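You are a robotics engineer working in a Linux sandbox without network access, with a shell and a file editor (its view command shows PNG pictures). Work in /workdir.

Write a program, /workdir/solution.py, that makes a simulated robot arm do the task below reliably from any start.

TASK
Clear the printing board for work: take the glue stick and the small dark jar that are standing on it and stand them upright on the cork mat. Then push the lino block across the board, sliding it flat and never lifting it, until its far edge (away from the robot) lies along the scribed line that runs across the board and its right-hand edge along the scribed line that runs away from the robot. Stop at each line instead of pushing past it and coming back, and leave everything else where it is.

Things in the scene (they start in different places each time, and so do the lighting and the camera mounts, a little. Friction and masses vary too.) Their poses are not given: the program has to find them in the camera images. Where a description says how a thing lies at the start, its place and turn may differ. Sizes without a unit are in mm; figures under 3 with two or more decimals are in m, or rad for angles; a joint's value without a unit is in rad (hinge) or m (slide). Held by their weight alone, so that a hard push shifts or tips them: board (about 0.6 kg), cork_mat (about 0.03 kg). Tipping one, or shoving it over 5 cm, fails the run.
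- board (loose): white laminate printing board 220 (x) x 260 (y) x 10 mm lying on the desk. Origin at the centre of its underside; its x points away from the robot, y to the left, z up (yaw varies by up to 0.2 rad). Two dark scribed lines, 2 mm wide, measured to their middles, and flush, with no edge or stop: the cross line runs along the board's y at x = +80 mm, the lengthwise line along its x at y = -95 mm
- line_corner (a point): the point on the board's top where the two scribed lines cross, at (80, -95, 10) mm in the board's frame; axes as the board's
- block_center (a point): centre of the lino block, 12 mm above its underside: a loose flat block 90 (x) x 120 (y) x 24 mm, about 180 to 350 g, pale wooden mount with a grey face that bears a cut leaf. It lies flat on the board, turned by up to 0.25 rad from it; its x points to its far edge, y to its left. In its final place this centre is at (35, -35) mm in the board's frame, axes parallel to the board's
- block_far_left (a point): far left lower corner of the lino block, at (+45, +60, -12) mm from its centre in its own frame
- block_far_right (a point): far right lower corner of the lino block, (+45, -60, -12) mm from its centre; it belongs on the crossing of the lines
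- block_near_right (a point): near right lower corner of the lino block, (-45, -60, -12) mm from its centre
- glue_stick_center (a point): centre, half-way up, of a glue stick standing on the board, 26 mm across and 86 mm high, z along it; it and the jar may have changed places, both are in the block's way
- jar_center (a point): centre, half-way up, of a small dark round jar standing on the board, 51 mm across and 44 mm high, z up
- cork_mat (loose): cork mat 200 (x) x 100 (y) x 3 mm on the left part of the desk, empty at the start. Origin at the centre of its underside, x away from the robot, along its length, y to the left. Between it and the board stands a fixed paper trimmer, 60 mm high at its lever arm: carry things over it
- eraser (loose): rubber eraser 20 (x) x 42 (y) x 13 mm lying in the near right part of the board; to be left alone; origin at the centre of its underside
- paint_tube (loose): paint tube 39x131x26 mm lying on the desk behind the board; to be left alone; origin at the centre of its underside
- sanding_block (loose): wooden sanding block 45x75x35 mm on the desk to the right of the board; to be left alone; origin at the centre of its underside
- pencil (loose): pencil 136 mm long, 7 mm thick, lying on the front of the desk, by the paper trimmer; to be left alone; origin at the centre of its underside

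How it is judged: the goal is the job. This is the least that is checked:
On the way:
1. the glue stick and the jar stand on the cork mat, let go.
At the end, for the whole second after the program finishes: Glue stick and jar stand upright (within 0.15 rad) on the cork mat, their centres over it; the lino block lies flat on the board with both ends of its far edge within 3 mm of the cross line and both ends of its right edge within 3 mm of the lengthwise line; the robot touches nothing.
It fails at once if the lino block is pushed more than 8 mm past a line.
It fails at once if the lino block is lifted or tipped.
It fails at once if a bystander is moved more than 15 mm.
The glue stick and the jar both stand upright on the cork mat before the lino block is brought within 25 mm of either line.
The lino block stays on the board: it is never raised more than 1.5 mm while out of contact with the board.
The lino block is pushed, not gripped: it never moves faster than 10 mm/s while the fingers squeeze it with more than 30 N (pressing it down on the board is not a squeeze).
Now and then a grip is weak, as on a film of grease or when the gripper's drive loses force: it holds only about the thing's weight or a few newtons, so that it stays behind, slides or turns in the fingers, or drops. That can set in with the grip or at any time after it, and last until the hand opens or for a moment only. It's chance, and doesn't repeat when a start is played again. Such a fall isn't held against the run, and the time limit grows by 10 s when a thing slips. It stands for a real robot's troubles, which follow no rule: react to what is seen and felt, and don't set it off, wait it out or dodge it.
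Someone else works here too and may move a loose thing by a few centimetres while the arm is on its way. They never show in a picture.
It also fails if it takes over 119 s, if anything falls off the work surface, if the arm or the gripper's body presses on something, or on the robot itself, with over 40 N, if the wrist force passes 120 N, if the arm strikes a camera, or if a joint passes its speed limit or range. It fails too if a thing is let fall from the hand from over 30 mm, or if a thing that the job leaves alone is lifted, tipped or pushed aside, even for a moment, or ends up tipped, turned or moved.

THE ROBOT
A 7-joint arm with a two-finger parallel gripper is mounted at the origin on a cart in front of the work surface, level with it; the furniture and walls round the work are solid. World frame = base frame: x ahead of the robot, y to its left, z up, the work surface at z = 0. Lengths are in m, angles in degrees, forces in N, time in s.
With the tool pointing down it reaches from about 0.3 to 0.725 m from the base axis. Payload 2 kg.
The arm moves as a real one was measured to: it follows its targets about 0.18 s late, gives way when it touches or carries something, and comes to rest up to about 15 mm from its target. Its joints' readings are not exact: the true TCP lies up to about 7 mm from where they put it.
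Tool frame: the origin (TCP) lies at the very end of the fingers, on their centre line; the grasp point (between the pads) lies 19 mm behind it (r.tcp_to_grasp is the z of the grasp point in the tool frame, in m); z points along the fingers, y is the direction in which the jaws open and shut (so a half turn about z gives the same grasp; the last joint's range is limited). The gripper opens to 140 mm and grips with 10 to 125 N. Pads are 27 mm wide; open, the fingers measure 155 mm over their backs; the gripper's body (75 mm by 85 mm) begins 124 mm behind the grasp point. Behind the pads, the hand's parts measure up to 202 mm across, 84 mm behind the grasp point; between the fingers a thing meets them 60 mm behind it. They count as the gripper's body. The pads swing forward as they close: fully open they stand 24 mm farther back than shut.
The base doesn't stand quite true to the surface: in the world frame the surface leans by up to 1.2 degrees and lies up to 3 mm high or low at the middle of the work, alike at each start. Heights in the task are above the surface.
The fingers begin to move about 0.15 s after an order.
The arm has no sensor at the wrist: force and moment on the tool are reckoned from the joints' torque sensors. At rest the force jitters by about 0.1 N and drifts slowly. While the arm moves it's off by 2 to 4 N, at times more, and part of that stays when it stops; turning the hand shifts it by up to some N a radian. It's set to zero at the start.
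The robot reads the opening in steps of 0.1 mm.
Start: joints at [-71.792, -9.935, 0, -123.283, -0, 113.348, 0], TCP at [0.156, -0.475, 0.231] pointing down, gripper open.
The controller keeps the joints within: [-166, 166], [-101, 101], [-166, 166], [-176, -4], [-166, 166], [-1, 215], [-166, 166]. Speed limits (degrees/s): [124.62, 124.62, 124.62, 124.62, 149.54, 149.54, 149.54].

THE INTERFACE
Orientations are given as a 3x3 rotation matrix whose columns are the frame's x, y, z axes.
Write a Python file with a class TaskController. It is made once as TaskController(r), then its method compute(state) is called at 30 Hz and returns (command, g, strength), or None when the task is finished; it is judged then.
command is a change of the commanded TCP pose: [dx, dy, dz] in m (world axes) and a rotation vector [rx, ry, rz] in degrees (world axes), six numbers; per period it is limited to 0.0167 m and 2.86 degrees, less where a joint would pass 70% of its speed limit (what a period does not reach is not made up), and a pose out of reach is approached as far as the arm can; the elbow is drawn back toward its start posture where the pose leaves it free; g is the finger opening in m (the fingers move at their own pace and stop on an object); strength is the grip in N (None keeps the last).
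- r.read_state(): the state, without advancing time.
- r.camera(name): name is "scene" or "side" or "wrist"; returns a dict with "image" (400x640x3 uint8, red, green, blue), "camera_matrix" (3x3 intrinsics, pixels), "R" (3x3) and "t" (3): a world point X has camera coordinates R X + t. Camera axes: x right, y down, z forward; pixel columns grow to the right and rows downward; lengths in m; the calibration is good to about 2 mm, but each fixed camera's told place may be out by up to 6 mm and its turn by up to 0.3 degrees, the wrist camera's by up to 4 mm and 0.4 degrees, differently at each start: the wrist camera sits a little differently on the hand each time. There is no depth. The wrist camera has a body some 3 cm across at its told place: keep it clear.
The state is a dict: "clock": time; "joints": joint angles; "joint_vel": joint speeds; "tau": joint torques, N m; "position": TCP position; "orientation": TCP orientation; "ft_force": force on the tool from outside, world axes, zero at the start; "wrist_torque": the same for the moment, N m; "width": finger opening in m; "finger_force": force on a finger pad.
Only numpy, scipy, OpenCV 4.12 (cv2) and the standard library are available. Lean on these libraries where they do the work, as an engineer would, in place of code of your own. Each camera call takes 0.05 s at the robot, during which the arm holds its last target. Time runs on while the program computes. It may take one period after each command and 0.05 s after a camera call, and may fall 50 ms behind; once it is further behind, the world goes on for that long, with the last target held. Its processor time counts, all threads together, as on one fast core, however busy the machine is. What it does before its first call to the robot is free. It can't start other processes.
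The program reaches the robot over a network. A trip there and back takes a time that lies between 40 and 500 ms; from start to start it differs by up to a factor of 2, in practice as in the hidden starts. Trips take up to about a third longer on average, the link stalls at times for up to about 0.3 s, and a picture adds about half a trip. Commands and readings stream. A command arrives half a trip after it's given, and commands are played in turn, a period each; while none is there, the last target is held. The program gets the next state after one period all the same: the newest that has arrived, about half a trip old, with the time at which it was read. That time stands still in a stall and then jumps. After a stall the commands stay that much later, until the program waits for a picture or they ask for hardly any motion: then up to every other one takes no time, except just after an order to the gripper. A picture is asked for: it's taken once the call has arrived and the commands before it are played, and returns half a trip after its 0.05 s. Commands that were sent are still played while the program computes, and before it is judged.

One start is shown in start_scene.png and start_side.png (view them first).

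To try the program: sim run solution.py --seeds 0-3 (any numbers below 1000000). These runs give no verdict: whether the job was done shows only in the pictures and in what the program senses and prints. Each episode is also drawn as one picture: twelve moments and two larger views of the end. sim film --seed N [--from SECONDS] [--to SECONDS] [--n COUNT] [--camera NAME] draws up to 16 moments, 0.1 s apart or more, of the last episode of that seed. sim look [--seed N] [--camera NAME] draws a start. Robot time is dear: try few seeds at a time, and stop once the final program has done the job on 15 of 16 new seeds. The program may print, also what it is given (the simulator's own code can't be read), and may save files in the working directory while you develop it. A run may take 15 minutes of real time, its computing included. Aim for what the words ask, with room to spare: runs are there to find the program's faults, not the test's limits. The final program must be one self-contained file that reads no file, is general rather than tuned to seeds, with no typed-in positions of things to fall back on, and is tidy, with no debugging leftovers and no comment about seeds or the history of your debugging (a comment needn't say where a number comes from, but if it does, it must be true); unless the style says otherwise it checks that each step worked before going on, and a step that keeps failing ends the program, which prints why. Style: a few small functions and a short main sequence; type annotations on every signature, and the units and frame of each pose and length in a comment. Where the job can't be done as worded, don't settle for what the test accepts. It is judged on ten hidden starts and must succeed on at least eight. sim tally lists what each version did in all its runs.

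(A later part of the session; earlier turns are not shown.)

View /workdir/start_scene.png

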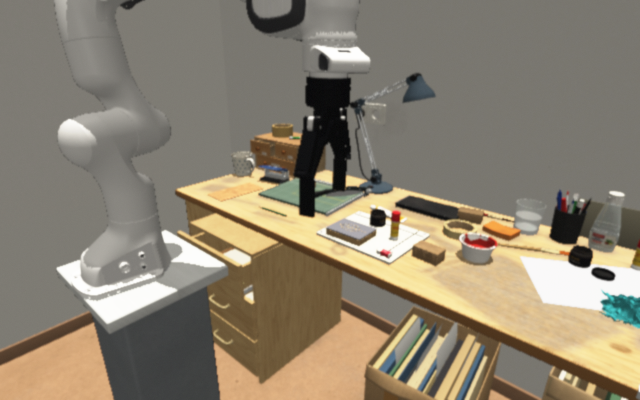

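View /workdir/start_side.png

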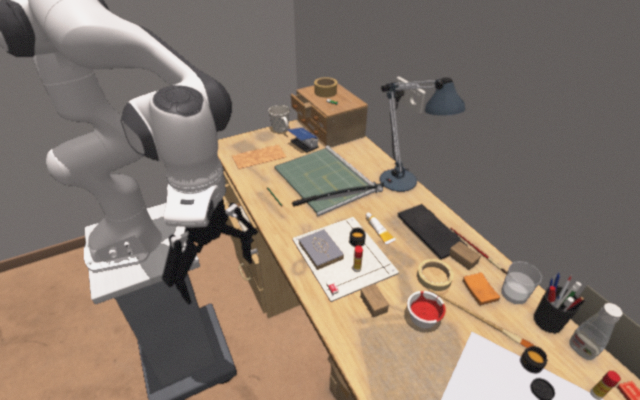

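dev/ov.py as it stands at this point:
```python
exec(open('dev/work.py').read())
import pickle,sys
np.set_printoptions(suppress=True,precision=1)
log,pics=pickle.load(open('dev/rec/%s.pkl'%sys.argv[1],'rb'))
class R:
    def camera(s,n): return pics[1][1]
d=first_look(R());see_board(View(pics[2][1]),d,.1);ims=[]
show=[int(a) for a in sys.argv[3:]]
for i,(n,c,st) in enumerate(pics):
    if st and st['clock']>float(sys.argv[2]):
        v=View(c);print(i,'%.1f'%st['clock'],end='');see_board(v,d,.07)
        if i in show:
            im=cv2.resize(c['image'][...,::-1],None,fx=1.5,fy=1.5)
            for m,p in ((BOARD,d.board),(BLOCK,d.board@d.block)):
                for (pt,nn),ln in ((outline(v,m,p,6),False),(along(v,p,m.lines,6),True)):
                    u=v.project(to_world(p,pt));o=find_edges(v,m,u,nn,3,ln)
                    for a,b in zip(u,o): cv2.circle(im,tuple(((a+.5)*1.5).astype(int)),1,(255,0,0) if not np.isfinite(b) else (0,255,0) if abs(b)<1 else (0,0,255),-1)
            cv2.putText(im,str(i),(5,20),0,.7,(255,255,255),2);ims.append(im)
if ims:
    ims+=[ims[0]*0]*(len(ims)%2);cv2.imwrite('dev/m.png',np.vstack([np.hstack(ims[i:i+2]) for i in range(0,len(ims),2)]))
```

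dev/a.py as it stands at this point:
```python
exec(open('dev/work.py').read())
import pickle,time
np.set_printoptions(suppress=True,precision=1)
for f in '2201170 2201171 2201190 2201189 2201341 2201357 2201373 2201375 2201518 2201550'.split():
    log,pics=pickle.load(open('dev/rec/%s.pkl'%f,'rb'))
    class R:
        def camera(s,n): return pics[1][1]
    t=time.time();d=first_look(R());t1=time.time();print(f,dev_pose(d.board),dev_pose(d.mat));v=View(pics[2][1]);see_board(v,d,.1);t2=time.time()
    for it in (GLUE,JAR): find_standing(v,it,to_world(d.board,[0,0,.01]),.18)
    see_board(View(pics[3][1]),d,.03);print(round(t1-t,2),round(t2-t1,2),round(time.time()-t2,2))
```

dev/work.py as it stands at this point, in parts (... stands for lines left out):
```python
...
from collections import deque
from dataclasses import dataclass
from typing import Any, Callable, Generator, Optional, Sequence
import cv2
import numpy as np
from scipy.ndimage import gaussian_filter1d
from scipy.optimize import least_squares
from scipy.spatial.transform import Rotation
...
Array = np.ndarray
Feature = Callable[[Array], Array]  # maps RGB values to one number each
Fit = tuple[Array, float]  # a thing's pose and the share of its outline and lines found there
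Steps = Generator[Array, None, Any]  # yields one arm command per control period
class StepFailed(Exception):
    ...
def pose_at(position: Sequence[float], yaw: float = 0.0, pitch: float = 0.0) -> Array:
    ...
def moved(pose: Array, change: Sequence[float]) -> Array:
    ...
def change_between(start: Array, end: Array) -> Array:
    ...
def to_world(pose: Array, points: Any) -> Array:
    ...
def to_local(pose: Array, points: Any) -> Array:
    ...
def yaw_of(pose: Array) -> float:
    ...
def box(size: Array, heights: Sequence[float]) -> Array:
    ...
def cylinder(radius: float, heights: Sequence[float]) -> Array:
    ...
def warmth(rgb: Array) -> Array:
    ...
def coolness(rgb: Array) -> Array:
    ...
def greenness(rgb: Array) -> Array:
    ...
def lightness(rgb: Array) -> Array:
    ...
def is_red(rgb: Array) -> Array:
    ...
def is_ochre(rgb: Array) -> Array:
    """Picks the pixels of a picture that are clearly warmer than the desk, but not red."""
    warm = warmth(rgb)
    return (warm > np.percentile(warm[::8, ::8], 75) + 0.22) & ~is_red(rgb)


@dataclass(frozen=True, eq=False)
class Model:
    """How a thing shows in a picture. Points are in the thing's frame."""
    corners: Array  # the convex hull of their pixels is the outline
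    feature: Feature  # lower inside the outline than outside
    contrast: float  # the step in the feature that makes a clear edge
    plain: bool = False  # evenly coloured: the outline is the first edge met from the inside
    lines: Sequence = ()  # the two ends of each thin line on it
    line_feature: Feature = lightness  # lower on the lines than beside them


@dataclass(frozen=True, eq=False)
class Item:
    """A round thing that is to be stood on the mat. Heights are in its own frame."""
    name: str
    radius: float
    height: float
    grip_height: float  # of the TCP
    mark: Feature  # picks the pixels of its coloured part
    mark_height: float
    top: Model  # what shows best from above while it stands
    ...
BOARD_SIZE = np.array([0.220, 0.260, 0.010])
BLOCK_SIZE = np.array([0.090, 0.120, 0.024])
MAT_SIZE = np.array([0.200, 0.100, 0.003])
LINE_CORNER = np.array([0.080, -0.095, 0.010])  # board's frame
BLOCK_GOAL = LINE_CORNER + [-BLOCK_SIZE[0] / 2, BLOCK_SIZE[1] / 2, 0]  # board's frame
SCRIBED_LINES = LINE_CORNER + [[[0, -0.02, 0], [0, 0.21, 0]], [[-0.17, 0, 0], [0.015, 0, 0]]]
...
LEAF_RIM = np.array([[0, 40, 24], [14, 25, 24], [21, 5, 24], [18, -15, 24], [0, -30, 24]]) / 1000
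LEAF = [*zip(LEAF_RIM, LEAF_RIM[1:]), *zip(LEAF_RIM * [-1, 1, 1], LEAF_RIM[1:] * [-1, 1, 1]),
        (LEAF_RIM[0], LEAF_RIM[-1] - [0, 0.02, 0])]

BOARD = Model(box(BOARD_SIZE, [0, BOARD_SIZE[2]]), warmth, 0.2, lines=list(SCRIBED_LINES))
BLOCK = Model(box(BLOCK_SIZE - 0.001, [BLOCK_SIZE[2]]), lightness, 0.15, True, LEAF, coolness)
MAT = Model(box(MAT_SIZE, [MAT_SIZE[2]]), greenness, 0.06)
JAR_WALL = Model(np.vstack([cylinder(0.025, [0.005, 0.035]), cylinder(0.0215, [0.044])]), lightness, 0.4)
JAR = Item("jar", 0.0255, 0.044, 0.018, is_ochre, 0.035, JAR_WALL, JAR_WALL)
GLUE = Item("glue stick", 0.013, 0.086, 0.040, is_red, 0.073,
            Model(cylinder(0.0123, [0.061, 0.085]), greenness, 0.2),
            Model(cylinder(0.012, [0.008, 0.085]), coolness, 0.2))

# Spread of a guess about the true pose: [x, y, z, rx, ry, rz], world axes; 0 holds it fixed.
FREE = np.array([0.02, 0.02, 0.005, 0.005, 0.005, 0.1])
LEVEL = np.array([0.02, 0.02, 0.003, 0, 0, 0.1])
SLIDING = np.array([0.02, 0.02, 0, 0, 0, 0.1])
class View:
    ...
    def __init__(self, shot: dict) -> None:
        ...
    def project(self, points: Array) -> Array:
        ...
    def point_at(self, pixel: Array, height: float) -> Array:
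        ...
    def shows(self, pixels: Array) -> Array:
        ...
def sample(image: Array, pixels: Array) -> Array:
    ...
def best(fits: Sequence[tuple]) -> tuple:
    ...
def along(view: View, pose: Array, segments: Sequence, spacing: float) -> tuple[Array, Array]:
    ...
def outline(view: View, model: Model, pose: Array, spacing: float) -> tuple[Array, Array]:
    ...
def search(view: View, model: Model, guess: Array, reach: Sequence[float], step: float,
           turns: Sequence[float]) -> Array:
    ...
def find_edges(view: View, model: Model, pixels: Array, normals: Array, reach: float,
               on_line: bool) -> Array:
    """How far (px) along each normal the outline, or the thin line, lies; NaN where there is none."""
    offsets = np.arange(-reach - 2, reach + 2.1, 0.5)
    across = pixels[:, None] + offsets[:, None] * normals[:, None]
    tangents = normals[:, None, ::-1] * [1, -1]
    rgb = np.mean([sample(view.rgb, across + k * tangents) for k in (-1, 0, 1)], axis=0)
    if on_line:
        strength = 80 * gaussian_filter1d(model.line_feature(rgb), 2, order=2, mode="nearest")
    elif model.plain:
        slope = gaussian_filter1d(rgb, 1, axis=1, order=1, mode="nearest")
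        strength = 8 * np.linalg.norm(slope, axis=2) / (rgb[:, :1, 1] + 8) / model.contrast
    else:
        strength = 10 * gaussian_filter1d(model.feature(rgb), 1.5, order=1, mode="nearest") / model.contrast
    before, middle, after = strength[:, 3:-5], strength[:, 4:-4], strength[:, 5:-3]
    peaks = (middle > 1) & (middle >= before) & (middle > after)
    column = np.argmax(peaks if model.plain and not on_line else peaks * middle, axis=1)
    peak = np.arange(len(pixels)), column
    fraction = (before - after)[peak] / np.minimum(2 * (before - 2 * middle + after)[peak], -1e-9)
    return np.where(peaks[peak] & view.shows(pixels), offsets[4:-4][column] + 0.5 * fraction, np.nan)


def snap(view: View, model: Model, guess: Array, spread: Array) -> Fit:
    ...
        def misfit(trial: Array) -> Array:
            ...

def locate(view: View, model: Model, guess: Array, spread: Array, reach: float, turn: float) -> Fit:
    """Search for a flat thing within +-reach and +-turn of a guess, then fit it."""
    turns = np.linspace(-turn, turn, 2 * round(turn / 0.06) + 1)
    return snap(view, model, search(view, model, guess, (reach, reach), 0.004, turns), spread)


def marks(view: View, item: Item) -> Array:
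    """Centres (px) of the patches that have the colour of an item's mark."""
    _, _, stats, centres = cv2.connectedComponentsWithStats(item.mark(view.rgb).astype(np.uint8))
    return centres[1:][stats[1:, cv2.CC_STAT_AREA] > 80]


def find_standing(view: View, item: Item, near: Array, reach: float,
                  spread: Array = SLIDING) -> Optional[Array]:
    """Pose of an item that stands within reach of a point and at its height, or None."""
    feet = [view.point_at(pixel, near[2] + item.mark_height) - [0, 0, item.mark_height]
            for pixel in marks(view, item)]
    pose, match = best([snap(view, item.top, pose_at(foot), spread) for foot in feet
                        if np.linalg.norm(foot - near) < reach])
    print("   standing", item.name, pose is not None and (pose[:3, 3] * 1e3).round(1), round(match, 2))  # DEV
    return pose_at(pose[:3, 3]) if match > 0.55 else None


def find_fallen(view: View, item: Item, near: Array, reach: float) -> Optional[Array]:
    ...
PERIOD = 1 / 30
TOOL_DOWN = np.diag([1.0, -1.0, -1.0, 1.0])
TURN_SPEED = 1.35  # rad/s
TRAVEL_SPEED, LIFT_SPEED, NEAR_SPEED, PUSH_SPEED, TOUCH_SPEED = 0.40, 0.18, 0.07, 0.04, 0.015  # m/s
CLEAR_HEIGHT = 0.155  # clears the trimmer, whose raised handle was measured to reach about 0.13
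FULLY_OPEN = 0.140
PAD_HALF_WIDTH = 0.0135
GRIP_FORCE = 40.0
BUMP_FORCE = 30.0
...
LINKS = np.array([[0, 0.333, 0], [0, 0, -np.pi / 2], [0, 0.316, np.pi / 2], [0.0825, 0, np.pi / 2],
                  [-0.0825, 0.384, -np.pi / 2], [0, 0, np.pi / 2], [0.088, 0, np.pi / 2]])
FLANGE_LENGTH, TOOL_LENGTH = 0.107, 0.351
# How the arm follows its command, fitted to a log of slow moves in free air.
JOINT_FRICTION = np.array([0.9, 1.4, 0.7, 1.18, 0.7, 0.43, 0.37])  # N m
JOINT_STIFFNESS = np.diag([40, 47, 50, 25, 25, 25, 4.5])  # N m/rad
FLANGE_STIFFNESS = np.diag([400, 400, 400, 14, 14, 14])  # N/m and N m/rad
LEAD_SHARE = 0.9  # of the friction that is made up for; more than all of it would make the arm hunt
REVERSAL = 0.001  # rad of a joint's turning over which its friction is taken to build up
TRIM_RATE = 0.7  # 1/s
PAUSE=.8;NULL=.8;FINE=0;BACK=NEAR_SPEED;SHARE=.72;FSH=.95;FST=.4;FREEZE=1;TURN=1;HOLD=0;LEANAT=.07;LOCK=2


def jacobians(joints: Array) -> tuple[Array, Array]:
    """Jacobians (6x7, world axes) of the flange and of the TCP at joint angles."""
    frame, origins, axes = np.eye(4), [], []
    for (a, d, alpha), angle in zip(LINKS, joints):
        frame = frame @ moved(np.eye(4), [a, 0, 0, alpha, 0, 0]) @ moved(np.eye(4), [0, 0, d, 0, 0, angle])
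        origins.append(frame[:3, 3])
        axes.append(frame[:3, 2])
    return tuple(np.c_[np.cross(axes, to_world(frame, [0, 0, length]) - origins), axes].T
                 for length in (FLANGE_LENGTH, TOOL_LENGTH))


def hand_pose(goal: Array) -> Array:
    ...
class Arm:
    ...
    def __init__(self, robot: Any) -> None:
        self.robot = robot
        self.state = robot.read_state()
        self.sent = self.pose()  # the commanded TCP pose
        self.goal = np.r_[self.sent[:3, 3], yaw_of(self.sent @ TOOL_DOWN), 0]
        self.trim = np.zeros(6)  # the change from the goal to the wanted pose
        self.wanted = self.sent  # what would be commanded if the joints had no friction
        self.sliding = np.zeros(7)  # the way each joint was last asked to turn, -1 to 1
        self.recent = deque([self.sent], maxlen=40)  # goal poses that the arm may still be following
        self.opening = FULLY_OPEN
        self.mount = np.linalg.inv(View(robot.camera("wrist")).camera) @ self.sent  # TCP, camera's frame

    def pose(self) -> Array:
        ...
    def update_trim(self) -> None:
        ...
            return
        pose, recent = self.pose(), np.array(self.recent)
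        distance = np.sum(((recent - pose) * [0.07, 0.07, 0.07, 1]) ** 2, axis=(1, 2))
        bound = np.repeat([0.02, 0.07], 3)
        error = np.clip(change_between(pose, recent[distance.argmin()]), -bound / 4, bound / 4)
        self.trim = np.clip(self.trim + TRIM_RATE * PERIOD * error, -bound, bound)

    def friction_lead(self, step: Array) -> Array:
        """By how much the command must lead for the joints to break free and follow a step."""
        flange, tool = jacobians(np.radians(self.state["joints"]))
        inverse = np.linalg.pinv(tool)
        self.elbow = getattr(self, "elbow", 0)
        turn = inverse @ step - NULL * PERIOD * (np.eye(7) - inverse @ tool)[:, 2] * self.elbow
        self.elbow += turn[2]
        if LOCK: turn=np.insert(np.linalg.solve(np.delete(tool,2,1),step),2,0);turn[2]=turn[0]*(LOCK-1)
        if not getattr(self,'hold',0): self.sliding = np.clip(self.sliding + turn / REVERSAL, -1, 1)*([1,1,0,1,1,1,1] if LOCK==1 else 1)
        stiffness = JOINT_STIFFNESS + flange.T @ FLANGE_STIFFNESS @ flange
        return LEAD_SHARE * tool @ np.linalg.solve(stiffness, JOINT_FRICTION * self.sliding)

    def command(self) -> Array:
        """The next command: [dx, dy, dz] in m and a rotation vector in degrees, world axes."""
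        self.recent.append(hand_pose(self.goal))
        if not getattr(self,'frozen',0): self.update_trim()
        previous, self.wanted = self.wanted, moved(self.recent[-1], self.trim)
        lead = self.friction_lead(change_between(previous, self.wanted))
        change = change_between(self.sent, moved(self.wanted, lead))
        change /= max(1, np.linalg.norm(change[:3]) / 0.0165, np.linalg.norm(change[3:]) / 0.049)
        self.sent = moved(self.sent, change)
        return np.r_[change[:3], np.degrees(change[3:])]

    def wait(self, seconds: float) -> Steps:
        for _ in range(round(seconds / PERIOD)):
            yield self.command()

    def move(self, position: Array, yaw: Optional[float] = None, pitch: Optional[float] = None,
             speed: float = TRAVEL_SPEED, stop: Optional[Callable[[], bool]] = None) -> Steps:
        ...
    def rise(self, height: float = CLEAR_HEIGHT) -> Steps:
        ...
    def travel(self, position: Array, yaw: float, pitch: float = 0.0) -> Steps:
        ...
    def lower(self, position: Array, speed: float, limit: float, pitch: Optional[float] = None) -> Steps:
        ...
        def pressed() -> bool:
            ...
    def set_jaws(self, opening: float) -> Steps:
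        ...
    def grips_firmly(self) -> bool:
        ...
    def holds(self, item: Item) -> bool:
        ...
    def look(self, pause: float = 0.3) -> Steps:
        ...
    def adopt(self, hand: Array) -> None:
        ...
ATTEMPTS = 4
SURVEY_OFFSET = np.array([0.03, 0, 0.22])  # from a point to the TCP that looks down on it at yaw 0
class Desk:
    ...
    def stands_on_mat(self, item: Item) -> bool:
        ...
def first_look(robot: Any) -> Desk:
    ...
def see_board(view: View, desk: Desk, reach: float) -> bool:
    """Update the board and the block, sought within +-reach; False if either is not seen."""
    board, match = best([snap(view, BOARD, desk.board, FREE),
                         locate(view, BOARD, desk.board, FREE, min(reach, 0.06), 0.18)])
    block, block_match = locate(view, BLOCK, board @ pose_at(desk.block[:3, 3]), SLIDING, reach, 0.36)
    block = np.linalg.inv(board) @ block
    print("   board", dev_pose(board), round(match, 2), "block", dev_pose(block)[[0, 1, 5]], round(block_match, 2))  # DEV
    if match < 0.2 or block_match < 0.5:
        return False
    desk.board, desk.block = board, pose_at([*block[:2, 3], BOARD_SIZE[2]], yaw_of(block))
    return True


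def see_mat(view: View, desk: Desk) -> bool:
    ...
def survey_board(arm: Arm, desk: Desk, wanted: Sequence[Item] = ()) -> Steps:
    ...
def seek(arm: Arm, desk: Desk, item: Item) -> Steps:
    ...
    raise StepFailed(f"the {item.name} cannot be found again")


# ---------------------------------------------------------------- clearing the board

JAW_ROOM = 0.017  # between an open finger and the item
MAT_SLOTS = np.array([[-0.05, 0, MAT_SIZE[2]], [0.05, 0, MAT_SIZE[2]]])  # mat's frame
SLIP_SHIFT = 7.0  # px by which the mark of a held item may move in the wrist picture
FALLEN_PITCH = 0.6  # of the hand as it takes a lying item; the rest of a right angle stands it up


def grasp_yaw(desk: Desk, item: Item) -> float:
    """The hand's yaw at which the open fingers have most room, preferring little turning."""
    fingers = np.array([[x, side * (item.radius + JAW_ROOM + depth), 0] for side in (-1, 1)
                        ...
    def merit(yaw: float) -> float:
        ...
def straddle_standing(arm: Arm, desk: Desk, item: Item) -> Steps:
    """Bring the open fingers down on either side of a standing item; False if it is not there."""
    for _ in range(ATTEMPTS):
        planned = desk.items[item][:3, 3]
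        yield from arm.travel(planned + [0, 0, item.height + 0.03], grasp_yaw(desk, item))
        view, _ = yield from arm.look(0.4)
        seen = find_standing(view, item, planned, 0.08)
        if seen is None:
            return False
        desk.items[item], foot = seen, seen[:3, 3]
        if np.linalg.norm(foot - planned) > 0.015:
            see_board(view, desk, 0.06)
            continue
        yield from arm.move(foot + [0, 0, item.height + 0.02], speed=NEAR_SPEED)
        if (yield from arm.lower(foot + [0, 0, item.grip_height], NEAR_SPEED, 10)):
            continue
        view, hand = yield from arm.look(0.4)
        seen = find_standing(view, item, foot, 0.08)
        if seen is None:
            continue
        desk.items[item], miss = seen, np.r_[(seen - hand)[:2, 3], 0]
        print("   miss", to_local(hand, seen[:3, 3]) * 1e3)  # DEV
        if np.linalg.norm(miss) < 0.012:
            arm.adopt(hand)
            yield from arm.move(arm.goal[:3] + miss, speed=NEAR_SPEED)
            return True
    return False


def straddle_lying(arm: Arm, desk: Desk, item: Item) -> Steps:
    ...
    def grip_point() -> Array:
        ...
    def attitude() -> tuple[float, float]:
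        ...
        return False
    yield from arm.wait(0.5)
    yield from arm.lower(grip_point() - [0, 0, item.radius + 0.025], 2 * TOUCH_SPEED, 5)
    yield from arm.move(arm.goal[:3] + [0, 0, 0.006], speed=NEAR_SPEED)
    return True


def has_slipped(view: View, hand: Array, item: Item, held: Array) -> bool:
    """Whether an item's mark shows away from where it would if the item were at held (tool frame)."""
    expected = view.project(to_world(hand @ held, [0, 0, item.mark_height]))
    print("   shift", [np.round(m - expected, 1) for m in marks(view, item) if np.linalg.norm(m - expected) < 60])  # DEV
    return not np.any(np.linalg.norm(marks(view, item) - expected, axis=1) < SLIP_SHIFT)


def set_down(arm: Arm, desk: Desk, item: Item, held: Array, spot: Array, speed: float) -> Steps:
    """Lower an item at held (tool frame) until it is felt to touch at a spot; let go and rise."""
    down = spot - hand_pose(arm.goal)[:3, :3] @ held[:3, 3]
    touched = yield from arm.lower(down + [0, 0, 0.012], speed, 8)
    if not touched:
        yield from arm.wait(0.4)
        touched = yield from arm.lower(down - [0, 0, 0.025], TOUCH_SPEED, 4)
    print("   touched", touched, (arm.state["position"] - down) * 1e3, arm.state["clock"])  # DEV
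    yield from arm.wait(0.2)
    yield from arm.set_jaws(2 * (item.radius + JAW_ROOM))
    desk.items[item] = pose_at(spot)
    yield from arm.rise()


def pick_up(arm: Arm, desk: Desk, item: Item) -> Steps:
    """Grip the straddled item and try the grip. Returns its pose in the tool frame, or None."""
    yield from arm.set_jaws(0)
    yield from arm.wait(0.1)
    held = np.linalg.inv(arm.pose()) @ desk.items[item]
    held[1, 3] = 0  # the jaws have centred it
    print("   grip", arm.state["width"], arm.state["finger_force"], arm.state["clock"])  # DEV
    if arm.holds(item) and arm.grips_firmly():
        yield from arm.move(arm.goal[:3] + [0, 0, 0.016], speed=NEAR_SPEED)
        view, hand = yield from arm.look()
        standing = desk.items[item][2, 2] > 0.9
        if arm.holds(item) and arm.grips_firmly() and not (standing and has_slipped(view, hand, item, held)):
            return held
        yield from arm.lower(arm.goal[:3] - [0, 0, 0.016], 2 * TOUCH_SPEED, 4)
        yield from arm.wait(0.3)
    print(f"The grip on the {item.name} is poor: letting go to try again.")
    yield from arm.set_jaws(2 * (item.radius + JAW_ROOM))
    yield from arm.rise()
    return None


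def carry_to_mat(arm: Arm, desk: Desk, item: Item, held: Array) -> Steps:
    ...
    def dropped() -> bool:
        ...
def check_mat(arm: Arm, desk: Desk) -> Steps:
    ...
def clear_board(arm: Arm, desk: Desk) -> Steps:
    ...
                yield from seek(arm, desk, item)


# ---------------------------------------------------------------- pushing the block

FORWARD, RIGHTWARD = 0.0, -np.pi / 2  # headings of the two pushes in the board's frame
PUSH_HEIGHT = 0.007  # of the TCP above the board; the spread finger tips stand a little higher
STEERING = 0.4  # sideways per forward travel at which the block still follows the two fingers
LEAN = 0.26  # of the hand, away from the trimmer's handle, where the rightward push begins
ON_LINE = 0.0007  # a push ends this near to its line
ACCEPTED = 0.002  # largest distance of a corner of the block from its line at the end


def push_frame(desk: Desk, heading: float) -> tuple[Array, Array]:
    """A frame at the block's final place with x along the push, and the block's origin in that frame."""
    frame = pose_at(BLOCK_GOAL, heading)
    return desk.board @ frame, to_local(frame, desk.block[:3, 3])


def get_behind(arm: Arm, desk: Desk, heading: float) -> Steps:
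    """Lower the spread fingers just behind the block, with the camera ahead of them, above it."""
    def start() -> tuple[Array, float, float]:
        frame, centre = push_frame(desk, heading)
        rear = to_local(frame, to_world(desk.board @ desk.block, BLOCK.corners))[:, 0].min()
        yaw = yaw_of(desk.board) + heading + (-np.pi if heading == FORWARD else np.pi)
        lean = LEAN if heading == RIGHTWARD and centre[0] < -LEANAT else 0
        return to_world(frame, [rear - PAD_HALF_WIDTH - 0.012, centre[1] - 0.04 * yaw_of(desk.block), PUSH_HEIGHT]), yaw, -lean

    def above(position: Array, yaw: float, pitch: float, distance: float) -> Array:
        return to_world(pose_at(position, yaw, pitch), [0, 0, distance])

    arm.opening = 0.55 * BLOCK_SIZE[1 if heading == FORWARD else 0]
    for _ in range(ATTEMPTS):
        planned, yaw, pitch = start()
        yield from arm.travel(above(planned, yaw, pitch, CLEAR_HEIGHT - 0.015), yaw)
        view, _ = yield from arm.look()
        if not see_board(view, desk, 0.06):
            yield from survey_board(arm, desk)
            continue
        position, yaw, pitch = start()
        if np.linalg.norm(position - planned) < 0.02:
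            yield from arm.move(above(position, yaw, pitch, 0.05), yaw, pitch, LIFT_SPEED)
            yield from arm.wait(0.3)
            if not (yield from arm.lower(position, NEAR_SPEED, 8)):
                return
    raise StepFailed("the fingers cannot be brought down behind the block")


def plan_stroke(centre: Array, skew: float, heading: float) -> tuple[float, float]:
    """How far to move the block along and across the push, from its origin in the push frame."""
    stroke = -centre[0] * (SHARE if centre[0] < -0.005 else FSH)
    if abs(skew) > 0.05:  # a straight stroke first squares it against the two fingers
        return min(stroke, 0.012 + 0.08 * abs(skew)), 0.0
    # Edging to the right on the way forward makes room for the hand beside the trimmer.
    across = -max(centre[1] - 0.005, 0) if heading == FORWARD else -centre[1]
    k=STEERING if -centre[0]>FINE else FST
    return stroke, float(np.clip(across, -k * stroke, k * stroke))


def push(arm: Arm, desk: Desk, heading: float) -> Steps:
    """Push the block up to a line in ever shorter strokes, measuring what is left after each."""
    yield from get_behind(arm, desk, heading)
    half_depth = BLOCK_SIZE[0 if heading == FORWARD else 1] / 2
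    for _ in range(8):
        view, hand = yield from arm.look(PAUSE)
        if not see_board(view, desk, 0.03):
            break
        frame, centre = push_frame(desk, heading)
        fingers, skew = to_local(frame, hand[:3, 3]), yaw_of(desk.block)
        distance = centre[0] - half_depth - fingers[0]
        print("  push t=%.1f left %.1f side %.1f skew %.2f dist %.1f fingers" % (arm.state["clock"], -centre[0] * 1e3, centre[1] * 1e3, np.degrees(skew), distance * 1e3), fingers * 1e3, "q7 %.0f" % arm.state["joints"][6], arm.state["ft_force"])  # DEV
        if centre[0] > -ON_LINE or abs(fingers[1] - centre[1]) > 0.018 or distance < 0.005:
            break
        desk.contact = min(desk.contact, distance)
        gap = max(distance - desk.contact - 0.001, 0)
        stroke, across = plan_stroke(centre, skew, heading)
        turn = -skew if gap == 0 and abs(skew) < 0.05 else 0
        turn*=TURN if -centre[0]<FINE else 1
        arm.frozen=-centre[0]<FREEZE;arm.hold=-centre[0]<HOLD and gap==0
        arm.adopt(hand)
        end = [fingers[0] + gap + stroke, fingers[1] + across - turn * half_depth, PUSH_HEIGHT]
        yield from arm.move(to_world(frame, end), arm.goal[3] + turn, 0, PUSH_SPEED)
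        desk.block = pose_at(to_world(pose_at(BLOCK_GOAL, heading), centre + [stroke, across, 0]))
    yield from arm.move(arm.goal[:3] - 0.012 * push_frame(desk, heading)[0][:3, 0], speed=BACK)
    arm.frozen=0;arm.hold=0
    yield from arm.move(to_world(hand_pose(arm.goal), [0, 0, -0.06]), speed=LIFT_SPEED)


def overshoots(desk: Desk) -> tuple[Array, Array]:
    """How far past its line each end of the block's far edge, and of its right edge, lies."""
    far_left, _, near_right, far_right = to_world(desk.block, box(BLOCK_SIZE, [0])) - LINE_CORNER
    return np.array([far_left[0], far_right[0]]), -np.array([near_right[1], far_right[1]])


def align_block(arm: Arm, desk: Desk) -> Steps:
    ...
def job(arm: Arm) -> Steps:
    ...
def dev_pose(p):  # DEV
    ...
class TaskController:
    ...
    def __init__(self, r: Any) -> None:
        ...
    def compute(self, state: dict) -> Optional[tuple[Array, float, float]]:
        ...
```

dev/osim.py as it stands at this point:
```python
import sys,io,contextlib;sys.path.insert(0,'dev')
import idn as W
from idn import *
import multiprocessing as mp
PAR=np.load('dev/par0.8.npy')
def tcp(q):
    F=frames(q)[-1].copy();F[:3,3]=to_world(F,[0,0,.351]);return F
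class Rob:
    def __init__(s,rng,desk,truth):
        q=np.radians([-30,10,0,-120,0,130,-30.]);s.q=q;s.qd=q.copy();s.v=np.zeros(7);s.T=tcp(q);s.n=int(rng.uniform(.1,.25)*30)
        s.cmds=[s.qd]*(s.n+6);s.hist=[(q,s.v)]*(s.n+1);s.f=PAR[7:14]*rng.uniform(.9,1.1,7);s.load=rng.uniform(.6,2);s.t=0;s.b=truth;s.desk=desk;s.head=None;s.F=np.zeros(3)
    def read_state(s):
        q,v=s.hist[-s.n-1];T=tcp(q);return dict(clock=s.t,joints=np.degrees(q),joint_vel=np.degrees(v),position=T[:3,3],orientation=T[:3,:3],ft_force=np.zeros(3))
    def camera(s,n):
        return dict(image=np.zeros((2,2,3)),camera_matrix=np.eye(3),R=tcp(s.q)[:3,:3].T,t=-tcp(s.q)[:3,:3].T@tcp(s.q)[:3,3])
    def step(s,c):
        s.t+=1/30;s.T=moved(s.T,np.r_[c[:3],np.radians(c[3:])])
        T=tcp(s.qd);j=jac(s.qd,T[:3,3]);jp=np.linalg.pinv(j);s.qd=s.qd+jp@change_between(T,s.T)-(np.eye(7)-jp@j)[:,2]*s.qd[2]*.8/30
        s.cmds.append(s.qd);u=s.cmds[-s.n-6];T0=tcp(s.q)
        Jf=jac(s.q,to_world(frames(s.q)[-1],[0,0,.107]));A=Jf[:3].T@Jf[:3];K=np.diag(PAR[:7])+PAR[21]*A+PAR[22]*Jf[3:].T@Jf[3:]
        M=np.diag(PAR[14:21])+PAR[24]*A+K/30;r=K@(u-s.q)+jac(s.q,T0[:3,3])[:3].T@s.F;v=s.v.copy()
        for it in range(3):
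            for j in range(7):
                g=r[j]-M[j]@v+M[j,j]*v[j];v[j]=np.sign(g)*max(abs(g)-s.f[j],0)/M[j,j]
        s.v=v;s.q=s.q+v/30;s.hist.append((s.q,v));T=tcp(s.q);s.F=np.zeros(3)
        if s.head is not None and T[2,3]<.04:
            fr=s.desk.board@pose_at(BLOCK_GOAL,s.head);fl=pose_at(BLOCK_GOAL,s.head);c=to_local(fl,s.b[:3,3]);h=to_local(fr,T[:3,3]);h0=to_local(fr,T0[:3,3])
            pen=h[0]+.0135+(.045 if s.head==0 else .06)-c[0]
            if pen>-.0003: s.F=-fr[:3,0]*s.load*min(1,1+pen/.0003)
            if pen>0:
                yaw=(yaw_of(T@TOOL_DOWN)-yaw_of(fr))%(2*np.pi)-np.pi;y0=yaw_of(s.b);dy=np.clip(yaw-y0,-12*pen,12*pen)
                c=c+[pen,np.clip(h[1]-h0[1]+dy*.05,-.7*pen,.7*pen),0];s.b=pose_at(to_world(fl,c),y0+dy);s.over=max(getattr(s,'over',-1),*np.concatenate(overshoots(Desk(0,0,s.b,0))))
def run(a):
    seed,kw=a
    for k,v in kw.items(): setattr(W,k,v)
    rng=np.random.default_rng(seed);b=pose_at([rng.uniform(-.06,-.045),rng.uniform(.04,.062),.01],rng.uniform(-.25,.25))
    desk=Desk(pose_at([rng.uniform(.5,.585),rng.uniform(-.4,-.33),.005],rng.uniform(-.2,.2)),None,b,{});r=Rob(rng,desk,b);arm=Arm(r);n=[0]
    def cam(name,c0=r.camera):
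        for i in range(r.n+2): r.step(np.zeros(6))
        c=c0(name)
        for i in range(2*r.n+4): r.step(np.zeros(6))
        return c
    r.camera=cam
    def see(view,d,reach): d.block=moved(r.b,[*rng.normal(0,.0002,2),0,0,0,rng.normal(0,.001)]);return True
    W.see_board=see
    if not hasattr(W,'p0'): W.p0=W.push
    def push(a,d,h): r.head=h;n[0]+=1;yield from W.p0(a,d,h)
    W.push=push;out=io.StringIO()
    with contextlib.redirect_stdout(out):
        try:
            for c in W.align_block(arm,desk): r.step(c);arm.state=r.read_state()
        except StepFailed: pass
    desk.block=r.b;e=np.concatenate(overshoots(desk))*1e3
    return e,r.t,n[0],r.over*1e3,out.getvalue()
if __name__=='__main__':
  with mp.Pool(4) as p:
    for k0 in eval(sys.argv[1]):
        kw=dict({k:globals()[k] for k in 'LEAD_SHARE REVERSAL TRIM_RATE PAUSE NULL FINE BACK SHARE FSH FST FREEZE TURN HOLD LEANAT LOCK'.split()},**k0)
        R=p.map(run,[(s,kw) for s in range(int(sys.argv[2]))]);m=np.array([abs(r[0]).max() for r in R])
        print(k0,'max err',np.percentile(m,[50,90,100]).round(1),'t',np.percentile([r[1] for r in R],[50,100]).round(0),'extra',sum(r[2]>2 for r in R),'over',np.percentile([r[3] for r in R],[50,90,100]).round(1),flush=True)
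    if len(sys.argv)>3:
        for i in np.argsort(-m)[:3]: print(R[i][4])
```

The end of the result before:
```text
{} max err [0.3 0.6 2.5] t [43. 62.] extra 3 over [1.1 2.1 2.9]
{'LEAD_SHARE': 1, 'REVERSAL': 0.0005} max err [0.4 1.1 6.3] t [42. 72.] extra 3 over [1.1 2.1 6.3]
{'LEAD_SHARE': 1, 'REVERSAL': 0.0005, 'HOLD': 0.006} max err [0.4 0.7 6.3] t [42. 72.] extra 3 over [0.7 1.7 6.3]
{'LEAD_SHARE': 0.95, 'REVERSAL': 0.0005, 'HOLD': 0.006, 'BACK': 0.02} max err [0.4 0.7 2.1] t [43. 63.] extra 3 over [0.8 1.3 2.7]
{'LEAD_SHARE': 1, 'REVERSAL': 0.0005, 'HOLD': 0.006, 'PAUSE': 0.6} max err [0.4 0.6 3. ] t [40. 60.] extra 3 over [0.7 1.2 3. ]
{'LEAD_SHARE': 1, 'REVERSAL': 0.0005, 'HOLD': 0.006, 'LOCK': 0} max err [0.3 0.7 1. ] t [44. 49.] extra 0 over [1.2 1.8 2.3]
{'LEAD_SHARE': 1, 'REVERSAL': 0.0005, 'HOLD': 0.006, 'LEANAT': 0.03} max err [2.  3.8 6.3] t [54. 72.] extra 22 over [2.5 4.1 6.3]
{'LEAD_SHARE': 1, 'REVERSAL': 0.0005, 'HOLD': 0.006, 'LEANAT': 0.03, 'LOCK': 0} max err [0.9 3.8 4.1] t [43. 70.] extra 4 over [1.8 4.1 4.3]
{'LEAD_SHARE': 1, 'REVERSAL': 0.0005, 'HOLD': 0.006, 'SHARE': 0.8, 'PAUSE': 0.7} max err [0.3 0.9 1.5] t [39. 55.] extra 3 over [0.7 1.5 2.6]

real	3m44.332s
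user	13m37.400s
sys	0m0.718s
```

```bash
cd /workdir; python3 - <<'E'
s=open('dev/work.py').read()
def rep(a,b):
    global s
    assert s.count(a)==1,(s.count(a),a)
    s=s.replace(a,b)
def between(a,b,new):
    global s
    i=s.index(a);j=s.index(b,i);s=s[:i]+new+s[j:]
between("LEAD_SHARE = 0.9","\n\ndef jacobians",'''LEAD_SHARE = 0.95  # of the friction that is made up for; more than all of it would make the arm hunt
REVERSAL = 0.0005  # rad of a joint's turning over which its friction is taken to build up
TRIM_RATE = 0.7  # 1/s
''')
between("    def friction_lead","    def wait(self",'''    def friction_lead(self, step: Array) -> Array:
        """By how much the command must lead for the joints to break free and follow a step."""
        flange, tool = jacobians(np.radians(self.state["joints"]))
        if not self.inching:
            turns = np.linalg.lstsq(np.delete(tool, 2, axis=1), step, rcond=None)[0]
            turns = np.insert(turns, 2, turns[0])  # the third joint is loaded as the first is
            self.sliding = np.clip(self.sliding + turns / REVERSAL, -1, 1)
        stiffness = JOINT_STIFFNESS + flange.T @ FLANGE_STIFFNESS @ flange
        return LEAD_SHARE * tool @ np.linalg.solve(stiffness, JOINT_FRICTION * self.sliding)

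    def command(self) -> Array:
        """The next command: [dx, dy, dz] in m and a rotation vector in degrees, world axes."""
        self.recent.append(hand_pose(self.goal))
        if self.trimming:
            self.update_trim()
        previous, self.wanted = self.wanted, moved(self.recent[-1], self.trim)
        lead = self.friction_lead(change_between(previous, self.wanted))
        change = change_between(self.sent, moved(self.wanted, lead))
        change /= max(1, np.linalg.norm(change[:3]) / 0.0165, np.linalg.norm(change[3:]) / 0.049)
        self.sent = moved(self.sent, change)
        return np.r_[change[:3], np.degrees(change[3:])]

''')
rep('''asked to turn, -1 to 1
''','''asked to turn, -1 to 1
        self.trimming = True  # off while pushing, when only what is seen may move the hand
        self.inching = False  # on for tiny strokes, which a change of the friction lead would swamp
''')
between("\n    def adopt","\n\n# ------","")
rep('''            arm.adopt(hand)
            yield from arm.move(arm.goal[:3] + miss''','''            yield from arm.move(arm.goal[:3] + miss''')
between("LEAN = 0.26","ON_LINE",'''LEAN = 0.26  # of the hand, away from the trimmer's handle, while it is at the board's left edge
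LEAN_BEYOND = 0.072  # the block is this far left of its place then
NUDGE = 0.025  # how far the leaning hand pushes before it starts afresh, upright
FINE = 0.006  # the last part of a push, done in tiny strokes
''')
rep("STEERING = 0.4 ","STEERING = 0.45 ")
rep("centre[0] < -LEANAT","centre[0] < -LEAN_BEYOND")
rep('''        return to_world(frame, [rear - PAD_HALF_WIDTH - 0.012, centre[1] - 0.04 * yaw_of(desk.block), PUSH_HEIGHT]), yaw, -lean''',
'''        face = centre[1] - half_depth(heading) * yaw_of(desk.block)
        return to_world(frame, [rear - PAD_HALF_WIDTH - 0.011, face, PUSH_HEIGHT]), yaw, -lean''')
rep("def get_behind(",'''def half_depth(heading: float) -> float:
    """From the block's centre to the face that a push acts on."""
    return BLOCK_SIZE[0 if heading == FORWARD else 1] / 2


def get_behind(''')
between("def plan_stroke","def overshoots",'''def plan_stroke(centre: Array, skew: float, heading: float) -> tuple[float, float]:
    """How far to move the block along and across the push, from its origin in the push frame."""
    stroke = -centre[0] * (0.78 if centre[0] < -FINE else 0.9)
    if abs(skew) > 0.05:  # a short stroke first squares it against the two fingers
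        stroke = min(stroke, 0.012 + 0.08 * abs(skew))
    # Edging to the right on the way forward makes room for the hand beside the trimmer.
    across = -max(centre[1] - FINE, 0) if heading == FORWARD else -centre[1]
    if abs(skew) > 0.05 and across * skew < 0:  # steering that way would keep it skew
        across = 0
    return stroke, float(np.clip(across, -STEERING * stroke, STEERING * stroke))


def push(arm: Arm, desk: Desk, heading: float) -> Steps:
    """Push the block up to a line in ever shorter strokes, measuring what is left after each."""
    yield from get_behind(arm, desk, heading)
    leaning = arm.goal[4] != 0
    for _ in range(1 if leaning else 9):
        view, hand = yield from arm.look(0.7)
        if not see_board(view, desk, 0.04):
            break
        frame, centre = push_frame(desk, heading)
        fingers, skew = to_local(frame, hand[:3, 3]), yaw_of(desk.block)
        distance = centre[0] - half_depth(heading) - fingers[0]
        print("  push t=%.1f left %.1f side %.1f skew %.2f dist %.1f fingers" % (arm.state["clock"], -centre[0] * 1e3, centre[1] * 1e3, np.degrees(skew), distance * 1e3), fingers * 1e3, "q7 %.0f" % arm.state["joints"][6], arm.state["ft_force"])  # DEV
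        if centre[0] > -ON_LINE or abs(fingers[1] - centre[1]) > 0.02 or distance < 0.005:
            break
        desk.contact = min(desk.contact, distance)
        gap = max(distance - desk.contact - 0.001, 0)
        stroke, across = (NUDGE, 0) if leaning else plan_stroke(centre, skew, heading)
        turn = -skew if gap == 0 and abs(skew) < 0.05 else 0
        arm.trimming, arm.inching = False, gap == 0 and centre[0] > -FINE
        shift = frame[:3, :3] @ [gap + stroke, across - turn * half_depth(heading), 0]
        yield from arm.move(arm.goal[:3] + shift, arm.goal[3] + turn, speed=PUSH_SPEED)
        desk.block = pose_at(to_world(pose_at(BLOCK_GOAL, heading), centre + [stroke, across, 0]))
    arm.inching = False
    yield from arm.move(arm.goal[:3] - 0.009 * push_frame(desk, heading)[0][:3, 0], speed=PUSH_SPEED / 2)
    yield from arm.move(to_world(hand_pose(arm.goal), [0, 0, -0.07]), speed=LIFT_SPEED)
    arm.trimming = True


''')
# perception
between("def snap(","def marks(",'''def snap(view: View, model: Model, guess: Array, spread: Array, cover: Optional[Array] = None) -> Fit:
    """Fit a thing's outline and lines to the picture, from a guess that is within a few px.

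    cover is a picture-sized mask of the pixels at which another thing hides it.
    """
    pose, scale = guess, np.diag(spread)[:, spread > 0]
    change = np.zeros(scale.shape[1])  # from the guess, in units of its spread
    for reach in (7, 3, 2):
        parts = [(*outline(view, model, pose, 4), False)]
        if model.lines:
            parts.append((*along(view, pose, model.lines, 2), True))
        points, normals = (np.vstack([part[k] for part in parts]) for k in (0, 1))
        offsets = np.concatenate([find_edges(view, model, view.project(to_world(pose, p)), n, reach, on_line)
                                  for p, n, on_line in parts])
        pixels = view.project(to_world(pose, points))
        visible = view.shows(pixels) & (cover is None or sample(cover, pixels[None])[0] == 0)
        seen = visible & np.isfinite(offsets)

        def misfit(trial: Array) -> Array:
            shift = view.project(to_world(moved(guess, scale @ trial), points)) - pixels
            return np.r_[(np.sum(shift * normals, axis=1) - offsets)[seen], trial]

        fit = least_squares(misfit, change, loss="cauchy", f_scale=reach / 4, max_nfev=15, ftol=1e-4)
        change, pose = fit.x, moved(guess, scale @ fit.x)
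    return pose, np.sum(abs(fit.fun[:seen.sum()]) < 1) / max(visible.sum(), 0.4 * len(points))


def locate(view: View, model: Model, guess: Array, spread: Array, reach: float, turn: float,
           cover: Optional[Array] = None) -> Fit:
    """Search for a flat thing within +-reach and +-turn of a guess, then fit it."""
    turns = np.linspace(-turn, turn, 2 * round(turn / 0.06) + 1)
    return snap(view, model, search(view, model, guess, (reach, reach), 0.004, turns), spread, cover)


''')
rep("np.where(peaks[peak] & view.shows(pixels), offsets","np.where(peaks[peak], offsets")
rep('''    _, _, stats, centres = cv2.connectedComponentsWithStats(item.mark(view.rgb).astype(np.uint8))
''','''    mask = cv2.morphologyEx(item.mark(view.rgb).astype(np.uint8), cv2.MORPH_OPEN, np.ones((3, 3)))
    _, _, stats, centres = cv2.connectedComponentsWithStats(mask)
''')
rep('''[snap(view, item.top, pose_at(foot), spread) for foot in feet
                        if np.linalg.norm(foot - near) < reach])''','''[snap(view, model, pose_at(foot), spread) for model in item.tops
                        for foot in feet if np.linalg.norm(foot - near) < reach])''')
rep("    top: Model  # what shows best from above while it stands","    tops: Sequence[Model]  # what may show from above while it stands")
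between("JAR = Item","\n# Spread",'''JAR = Item("jar", 0.0255, 0.044, 0.018, is_ochre, 0.032, [JAR_WALL], JAR_WALL)
GLUE_CAP = Model(cylinder(0.0123, [0.061, 0.085]), greenness, 0.2)
GLUE_CAP_IN_GLARE = Model(cylinder(0.0123, [0.085]), greenness, 0.2)  # only its end stays red
GLUE = Item("glue stick", 0.013, 0.086, 0.040, is_red, 0.073, [GLUE_CAP, GLUE_CAP_IN_GLARE],
            Model(cylinder(0.012, [0.008, 0.085]), coolness, 0.2))
''')
between("    board, match = best([snap(view, BOARD",'    print("   board"','''    block, _ = locate(view, BLOCK, desk.board @ pose_at(desk.block[:3, 3]), LEVEL, reach, 0.36)
    corners = view.project(to_world(block, box(BLOCK_SIZE + 0.008, [0, BLOCK_SIZE[2]])))
    cover = cv2.fillConvexPoly(np.zeros(view.rgb.shape[:2], np.uint8), cv2.convexHull(corners.astype(np.int32)), 255)
    board, match = snap(view, BOARD, desk.board, FREE, cover)
    if match < 0.75:
        found = locate(view, BOARD, desk.board, FREE, min(reach, 0.06), 0.18, cover)
        board, match = found if found[1] > match + 0.05 else (board, match)
    face = to_local(board, view.point_at(view.project(to_world(block, [0, 0, BLOCK_SIZE[2]])),
                                         to_world(board, desk.block[:3, 3])[2] + BLOCK_SIZE[2]))
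    guess = board @ pose_at([*face[:2], BOARD_SIZE[2]], yaw_of(block) - yaw_of(board))
    block, block_match = snap(view, BLOCK, guess, SLIDING)
    block = np.linalg.inv(board) @ block
''')
rep("if match < 0.2 or block_match < 0.5:","if match < 0.5 or block_match < 0.5:")
between("def has_slipped","def set_down",'''def has_slipped(view: View, hand: Array, item: Item, held: Array) -> bool:
    """Whether an item has slid down from held (tool frame), which moves its mark up in the picture."""
    shifts = marks(view, item) - view.project(to_world(hand @ held, [0, 0, item.mark_height]))
    print("   shift", shifts[np.linalg.norm(shifts, axis=1) < 60].round(1).tolist())  # DEV
    return not np.any((np.linalg.norm(shifts, axis=1) < 3 * SLIP_SHIFT) & (shifts[:, 1] > -SLIP_SHIFT))


''')
rep("SLIP_SHIFT = 7.0","SLIP_SHIFT = 6.0")
s=s.replace("[0, 0, 0.016]","[0, 0, 0.02]")
open('dev/work.py','w').write(s)
s=open('dev/osim.py').read()
s=s.replace("TRIM_RATE PAUSE NULL FINE BACK SHARE FSH FST FREEZE TURN HOLD LEANAT LOCK","TRIM_RATE LEAN_BEYOND")
open('dev/osim.py','w').write(s)
E
OMP_NUM_THREADS=1 python3 dev/ov.py 2207013 42; OMP_NUM_THREADS=1 python3 dev/a.py | grep -v jar;  OMP_NUM_THREADS=1 python3 dev/osim.py "[{},dict(LEAN_BEYOND=.055)]" 32
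```

```text
   board [ 534.4 -370.     5.5   -0.4   -1.4   -9.8] 0.91 block [-51.9  60.9 -14.3] 0.99
13 44.6   board [ 531.9 -365.5    6.7    1.6   -1.1  -10. ] 0.98 block [-52.3  61.8 -14. ] 0.92
14 47.9   board [ 531.  -367.6    6.5    1.5   -0.9  -10.2] 0.77 block [-53.   62.1 -14. ] 0.81
15 49.9   board [ 531.4 -368.3    6.8    1.5   -0.6  -10.4] 0.93 block [-45.2  62.9  -7.9] 0.65
16 51.6   board [ 532.  -368.6    7.1    1.6   -0.4  -10.5] 0.92 block [-32.8  68.4  -0.9] 0.61
17 53.5   board [ 532.1 -367.8    7.2    1.6   -0.4  -10.4] 0.93 block [-32.2  67.6  -1. ] 0.78
18 55.8   board [ 532.2 -366.     6.1    0.6   -1.5   -9.8] 0.99 block [-30.2  67.8  -1.4] 0.9
19 59.1   board [ 531.  -368.9    5.4    1.3   -0.7  -10.3] 0.91 block [-31.7  68.9  -1. ] 0.75
20 61.0   board [ 531.6 -367.2    6.6    1.4   -0.9  -10.2] 0.99 block [-31.3  68.1  -1.1] 0.83
21 63.4   board [ 532.3 -365.8    6.3    0.6   -1.5   -9.8] 0.99 block [-30.1  67.8  -1.3] 0.95
22 66.7   board [ 531.  -368.9    5.4    1.3   -0.7  -10.3] 0.93 block [-31.7  68.9  -1. ] 0.75
23 68.5   board [ 531.7 -367.1    6.8    1.5   -0.8  -10.2] 0.96 block [-31.5  68.   -1.1] 0.81
24 70.8   board [ 532.3 -365.8    6.2    0.6   -1.5   -9.8] 0.99 block [-30.1  67.7  -1.4] 0.96
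25 74.1   board [ 531.  -368.9    5.4    1.3   -0.7  -10.3] 0.91 block [-31.7  68.9  -1. ] 0.74
26 76.0   board [ 531.7 -367.2    6.8    1.5   -0.8  -10.2] 0.97 block [-31.5  68.   -1.1] 0.82
27 78.3   board [ 532.2 -365.8    6.3    0.7   -1.5   -9.8] 0.99 block [-30.1  67.8  -1.2] 0.96
28 81.5   board [ 531.  -369.     5.4    1.2   -0.7  -10.3] 0.93 block [-31.7  68.9  -1. ] 0.75
29 84.4   board [ 530.  -369.6    5.4    1.1   -1.6   -9.7] 0.85 block [ 3.2 58.3  0.2] 0.82
30 86.2   board [ 529.5 -370.     5.3    0.9   -1.4   -9.8] 0.87 block [26.1 49.6  0.4] 0.86
31 87.6   board [ 529.3 -370.1    5.1    0.9   -1.5   -9.7] 0.85 block [32.8 47.   0.2] 0.87
32 88.9   board [ 529.3 -370.2    5.1    1.    -1.6   -9.7] 0.85 block [35.  46.1 -0.3] 0.88
33 90.8   board [ 529.8 -369.4    5.3    0.9   -1.5   -9.7] 0.89 block [34.9 45.8 -0.1] 0.88
34 96.5   board [ 534.6 -367.6    4.8   -0.2   -1.9   -9.8] 1.0 block [34.9 44.7  0.1] 0.98
35 100.0   board [ 532.8 -368.4    4.2   -0.4   -2.1  -10. ] 0.64 block [34.8 44.8  0.1] 0.86
36 102.9   board [ 531.9 -367.9    4.3   -0.4   -1.7   -9.8] 0.73 block [32.2 -4.   0.4] 0.88
37 104.7   board [ 531.3 -368.3    4.6   -0.2   -1.8   -9.8] 0.81 block [ 28.1 -21.1  -0.1] 0.97
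38 106.1   board [ 531.2 -368.3    4.6   -0.2   -1.7   -9.8] 0.77 block [ 30.2 -28.6  -0.4] 0.87
39 107.4   board [ 531.  -368.5    4.6   -0.2   -1.7   -9.8] 0.79 block [ 32.  -32.7  -1.8] 0.95
40 108.7   board [ 530.8 -368.4    4.6   -0.2   -1.8   -9.8] 0.77 block [ 32.4 -36.2  -1.1] 0.94
41 110.7   board [ 531.8 -368.3    4.6   -0.2   -1.8   -9.8] 0.88 block [ 32.3 -36.4  -1. ] 0.93
2201170 [ 528.  -312.     0.     0.     0.   -11.5] [494.  354.    0.    0.    0.  -11.5]
   board [ 529.9 -327.7    3.5    0.1   -1.2   -8.3] 0.93 block [-56.1  54.4 -10.1] 0.93
   standing glue stick [ 530.5 -403.7   13.5] 1.0
   board [ 534.5 -325.7    2.4    0.5   -1.4   -8.3] 0.87 block [-55.8  54.7  -9.9] 0.96
0.35 0.36 0.25
2201171 [ 552. -336.    0.    0.    0.    0.] [506.  300.    0.    0.    0.   -5.7]
   board [ 549.3 -341.8    5.6   -0.7   -1.3    3.1] 0.92 block [-48.9  41.2   0.3] 0.86
   standing glue stick [ 599.5 -314.6   15.6] 1.0
   board [ 555.  -340.3    6.    -0.4   -1.4    3. ] 0.86 block [-49.2  41.2   0.5] 0.97
0.27 0.23 0.28
2201190 [ 560.  -336.     0.     0.     0.   -11.5] [500.  294.    0.    0.    0.  -11.5]
   board [ 564.4 -341.6    0.9    0.    -1.6   -8.2] 0.94 block [-46.9  51.8  -0.7] 0.97
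   standing glue stick [ 620.2 -316.8   10.9] 1.0
   board [ 570.5 -339.9    1.3    0.2   -1.5   -8.2] 0.83 block [-46.8  51.7  -0.7] 0.95
0.29 0.29 0.23
2201189 [ 552.  -328.     0.     0.     0.    -5.7] [476.  282.    0.    0.    0.   -5.7]
   board [ 552.2 -343.1    2.6   -0.    -1.1   -3.9] 0.94 block [-59.5  62.5  -7.6] 0.91
   standing glue stick [ 535.3 -421.6   12.6] 1.0
   board [ 557.  -342.3    1.9    0.2   -1.4   -3.9] 0.89 block [-59.4  63.2  -7.7] 0.94
0.22 0.41 0.25
2201341 [ 504. -392.    0.    0.    0.    0.] [482. 264.   0.   0.   0.   0.]
   board [ 503.7 -403.9    6.8   -0.4   -1.2   -1.5] 0.96 block [-50.   41.5   9.9] 0.98
   standing glue stick [ 475.9 -489.1   16.8] 1.0
   board [ 509.8 -402.4    7.1    0.    -1.4   -1.6] 0.93 block [-49.9  42.    9.8] 0.97
0.27 0.27 0.25
2201357 [ 536.  -328.     0.     0.     0.    -5.7] [482.  312.    0.    0.    0.    5.7]
   board [ 541.9 -344.2    4.7    0.1   -1.5   -4.8] 0.94 block [-48.2  49.7  -6.4] 0.98
   standing glue stick [ 591.3 -329.9   14.7] 1.0
   board [ 548.2 -342.5    4.1    0.3   -1.5   -4.9] 0.85 block [-48.1  50.   -6.5] 0.95
0.28 0.38 0.27
2201373 [ 536.  -336.     0.     0.     0.     5.7] [512. 270.   0.   0.   0.   0.]
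   board [ 539.1 -334.7    4.4   -0.2   -1.3    7.6] 0.91 block [-58.4  50.3  -7.1] 0.92
   standing glue stick [ 584.4 -319.8   14.4] 1.0
   board [ 544.1 -332.9    3.6   -0.1   -1.3    7.6] 0.89 block [-58.7  50.3  -7. ] 0.92
0.31 0.27 0.27
2201375 [ 552.  -360.     0.     0.     0.     5.7] [494.  312.    0.    0.    0.   11.5]
   board [ 557.2 -375.3    5.4   -0.2   -0.8    7.6] 0.95 block [-59.7  49.2 -12.8] 0.9
   standing glue stick [ 553.1 -450.6   15.4] 1.0
   board [ 562.8 -374.     4.9   -0.1   -1.1    7.5] 0.92 block [-59.7  49.2 -12.7] 0.97
0.27 0.41 0.26
2201518 [ 576.  -320.     0.     0.     0.    -5.7] [512.  306.    0.    0.    0.   11.5]
   board [ 582.4 -343.7    3.2   -0.4   -1.4   -6.7] 0.92 block [-53.6  61.3  -4.6] 0.99
   standing glue stick [ 640.2 -319.2   13.2] 1.0
   board [ 588.2 -341.8    3.8   -0.    -1.4   -6.8] 0.84 block [-53.5  61.5  -4.8] 0.96
0.34 0.41 0.22
2201550 [ 536.  -336.     0.     0.     0.   -11.5] [488.  342.    0.    0.    0.   -5.7]
   board [ 537.6 -344.3    3.2    0.2   -1.4   -9.6] 0.92 block [-45.5  53.3   0.3] 0.91
   standing glue stick [ 595.2 -342.8   13.2] 1.0
   board [ 542.6 -342.     1.8    0.8   -1.5   -9.7] 0.85 block [-45.3  53.9   0.3] 0.91
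0.32 0.36 0.37
{} max err [0.4 0.5 0.8] t [39. 43.] extra 0 over [0.9 2.2 3. ]
{'LEAN_BEYOND': 0.055} max err [ 0.4  5.3 22.9] t [40. 66.] extra 9 over [ 1.5  5.3 22.9]
```

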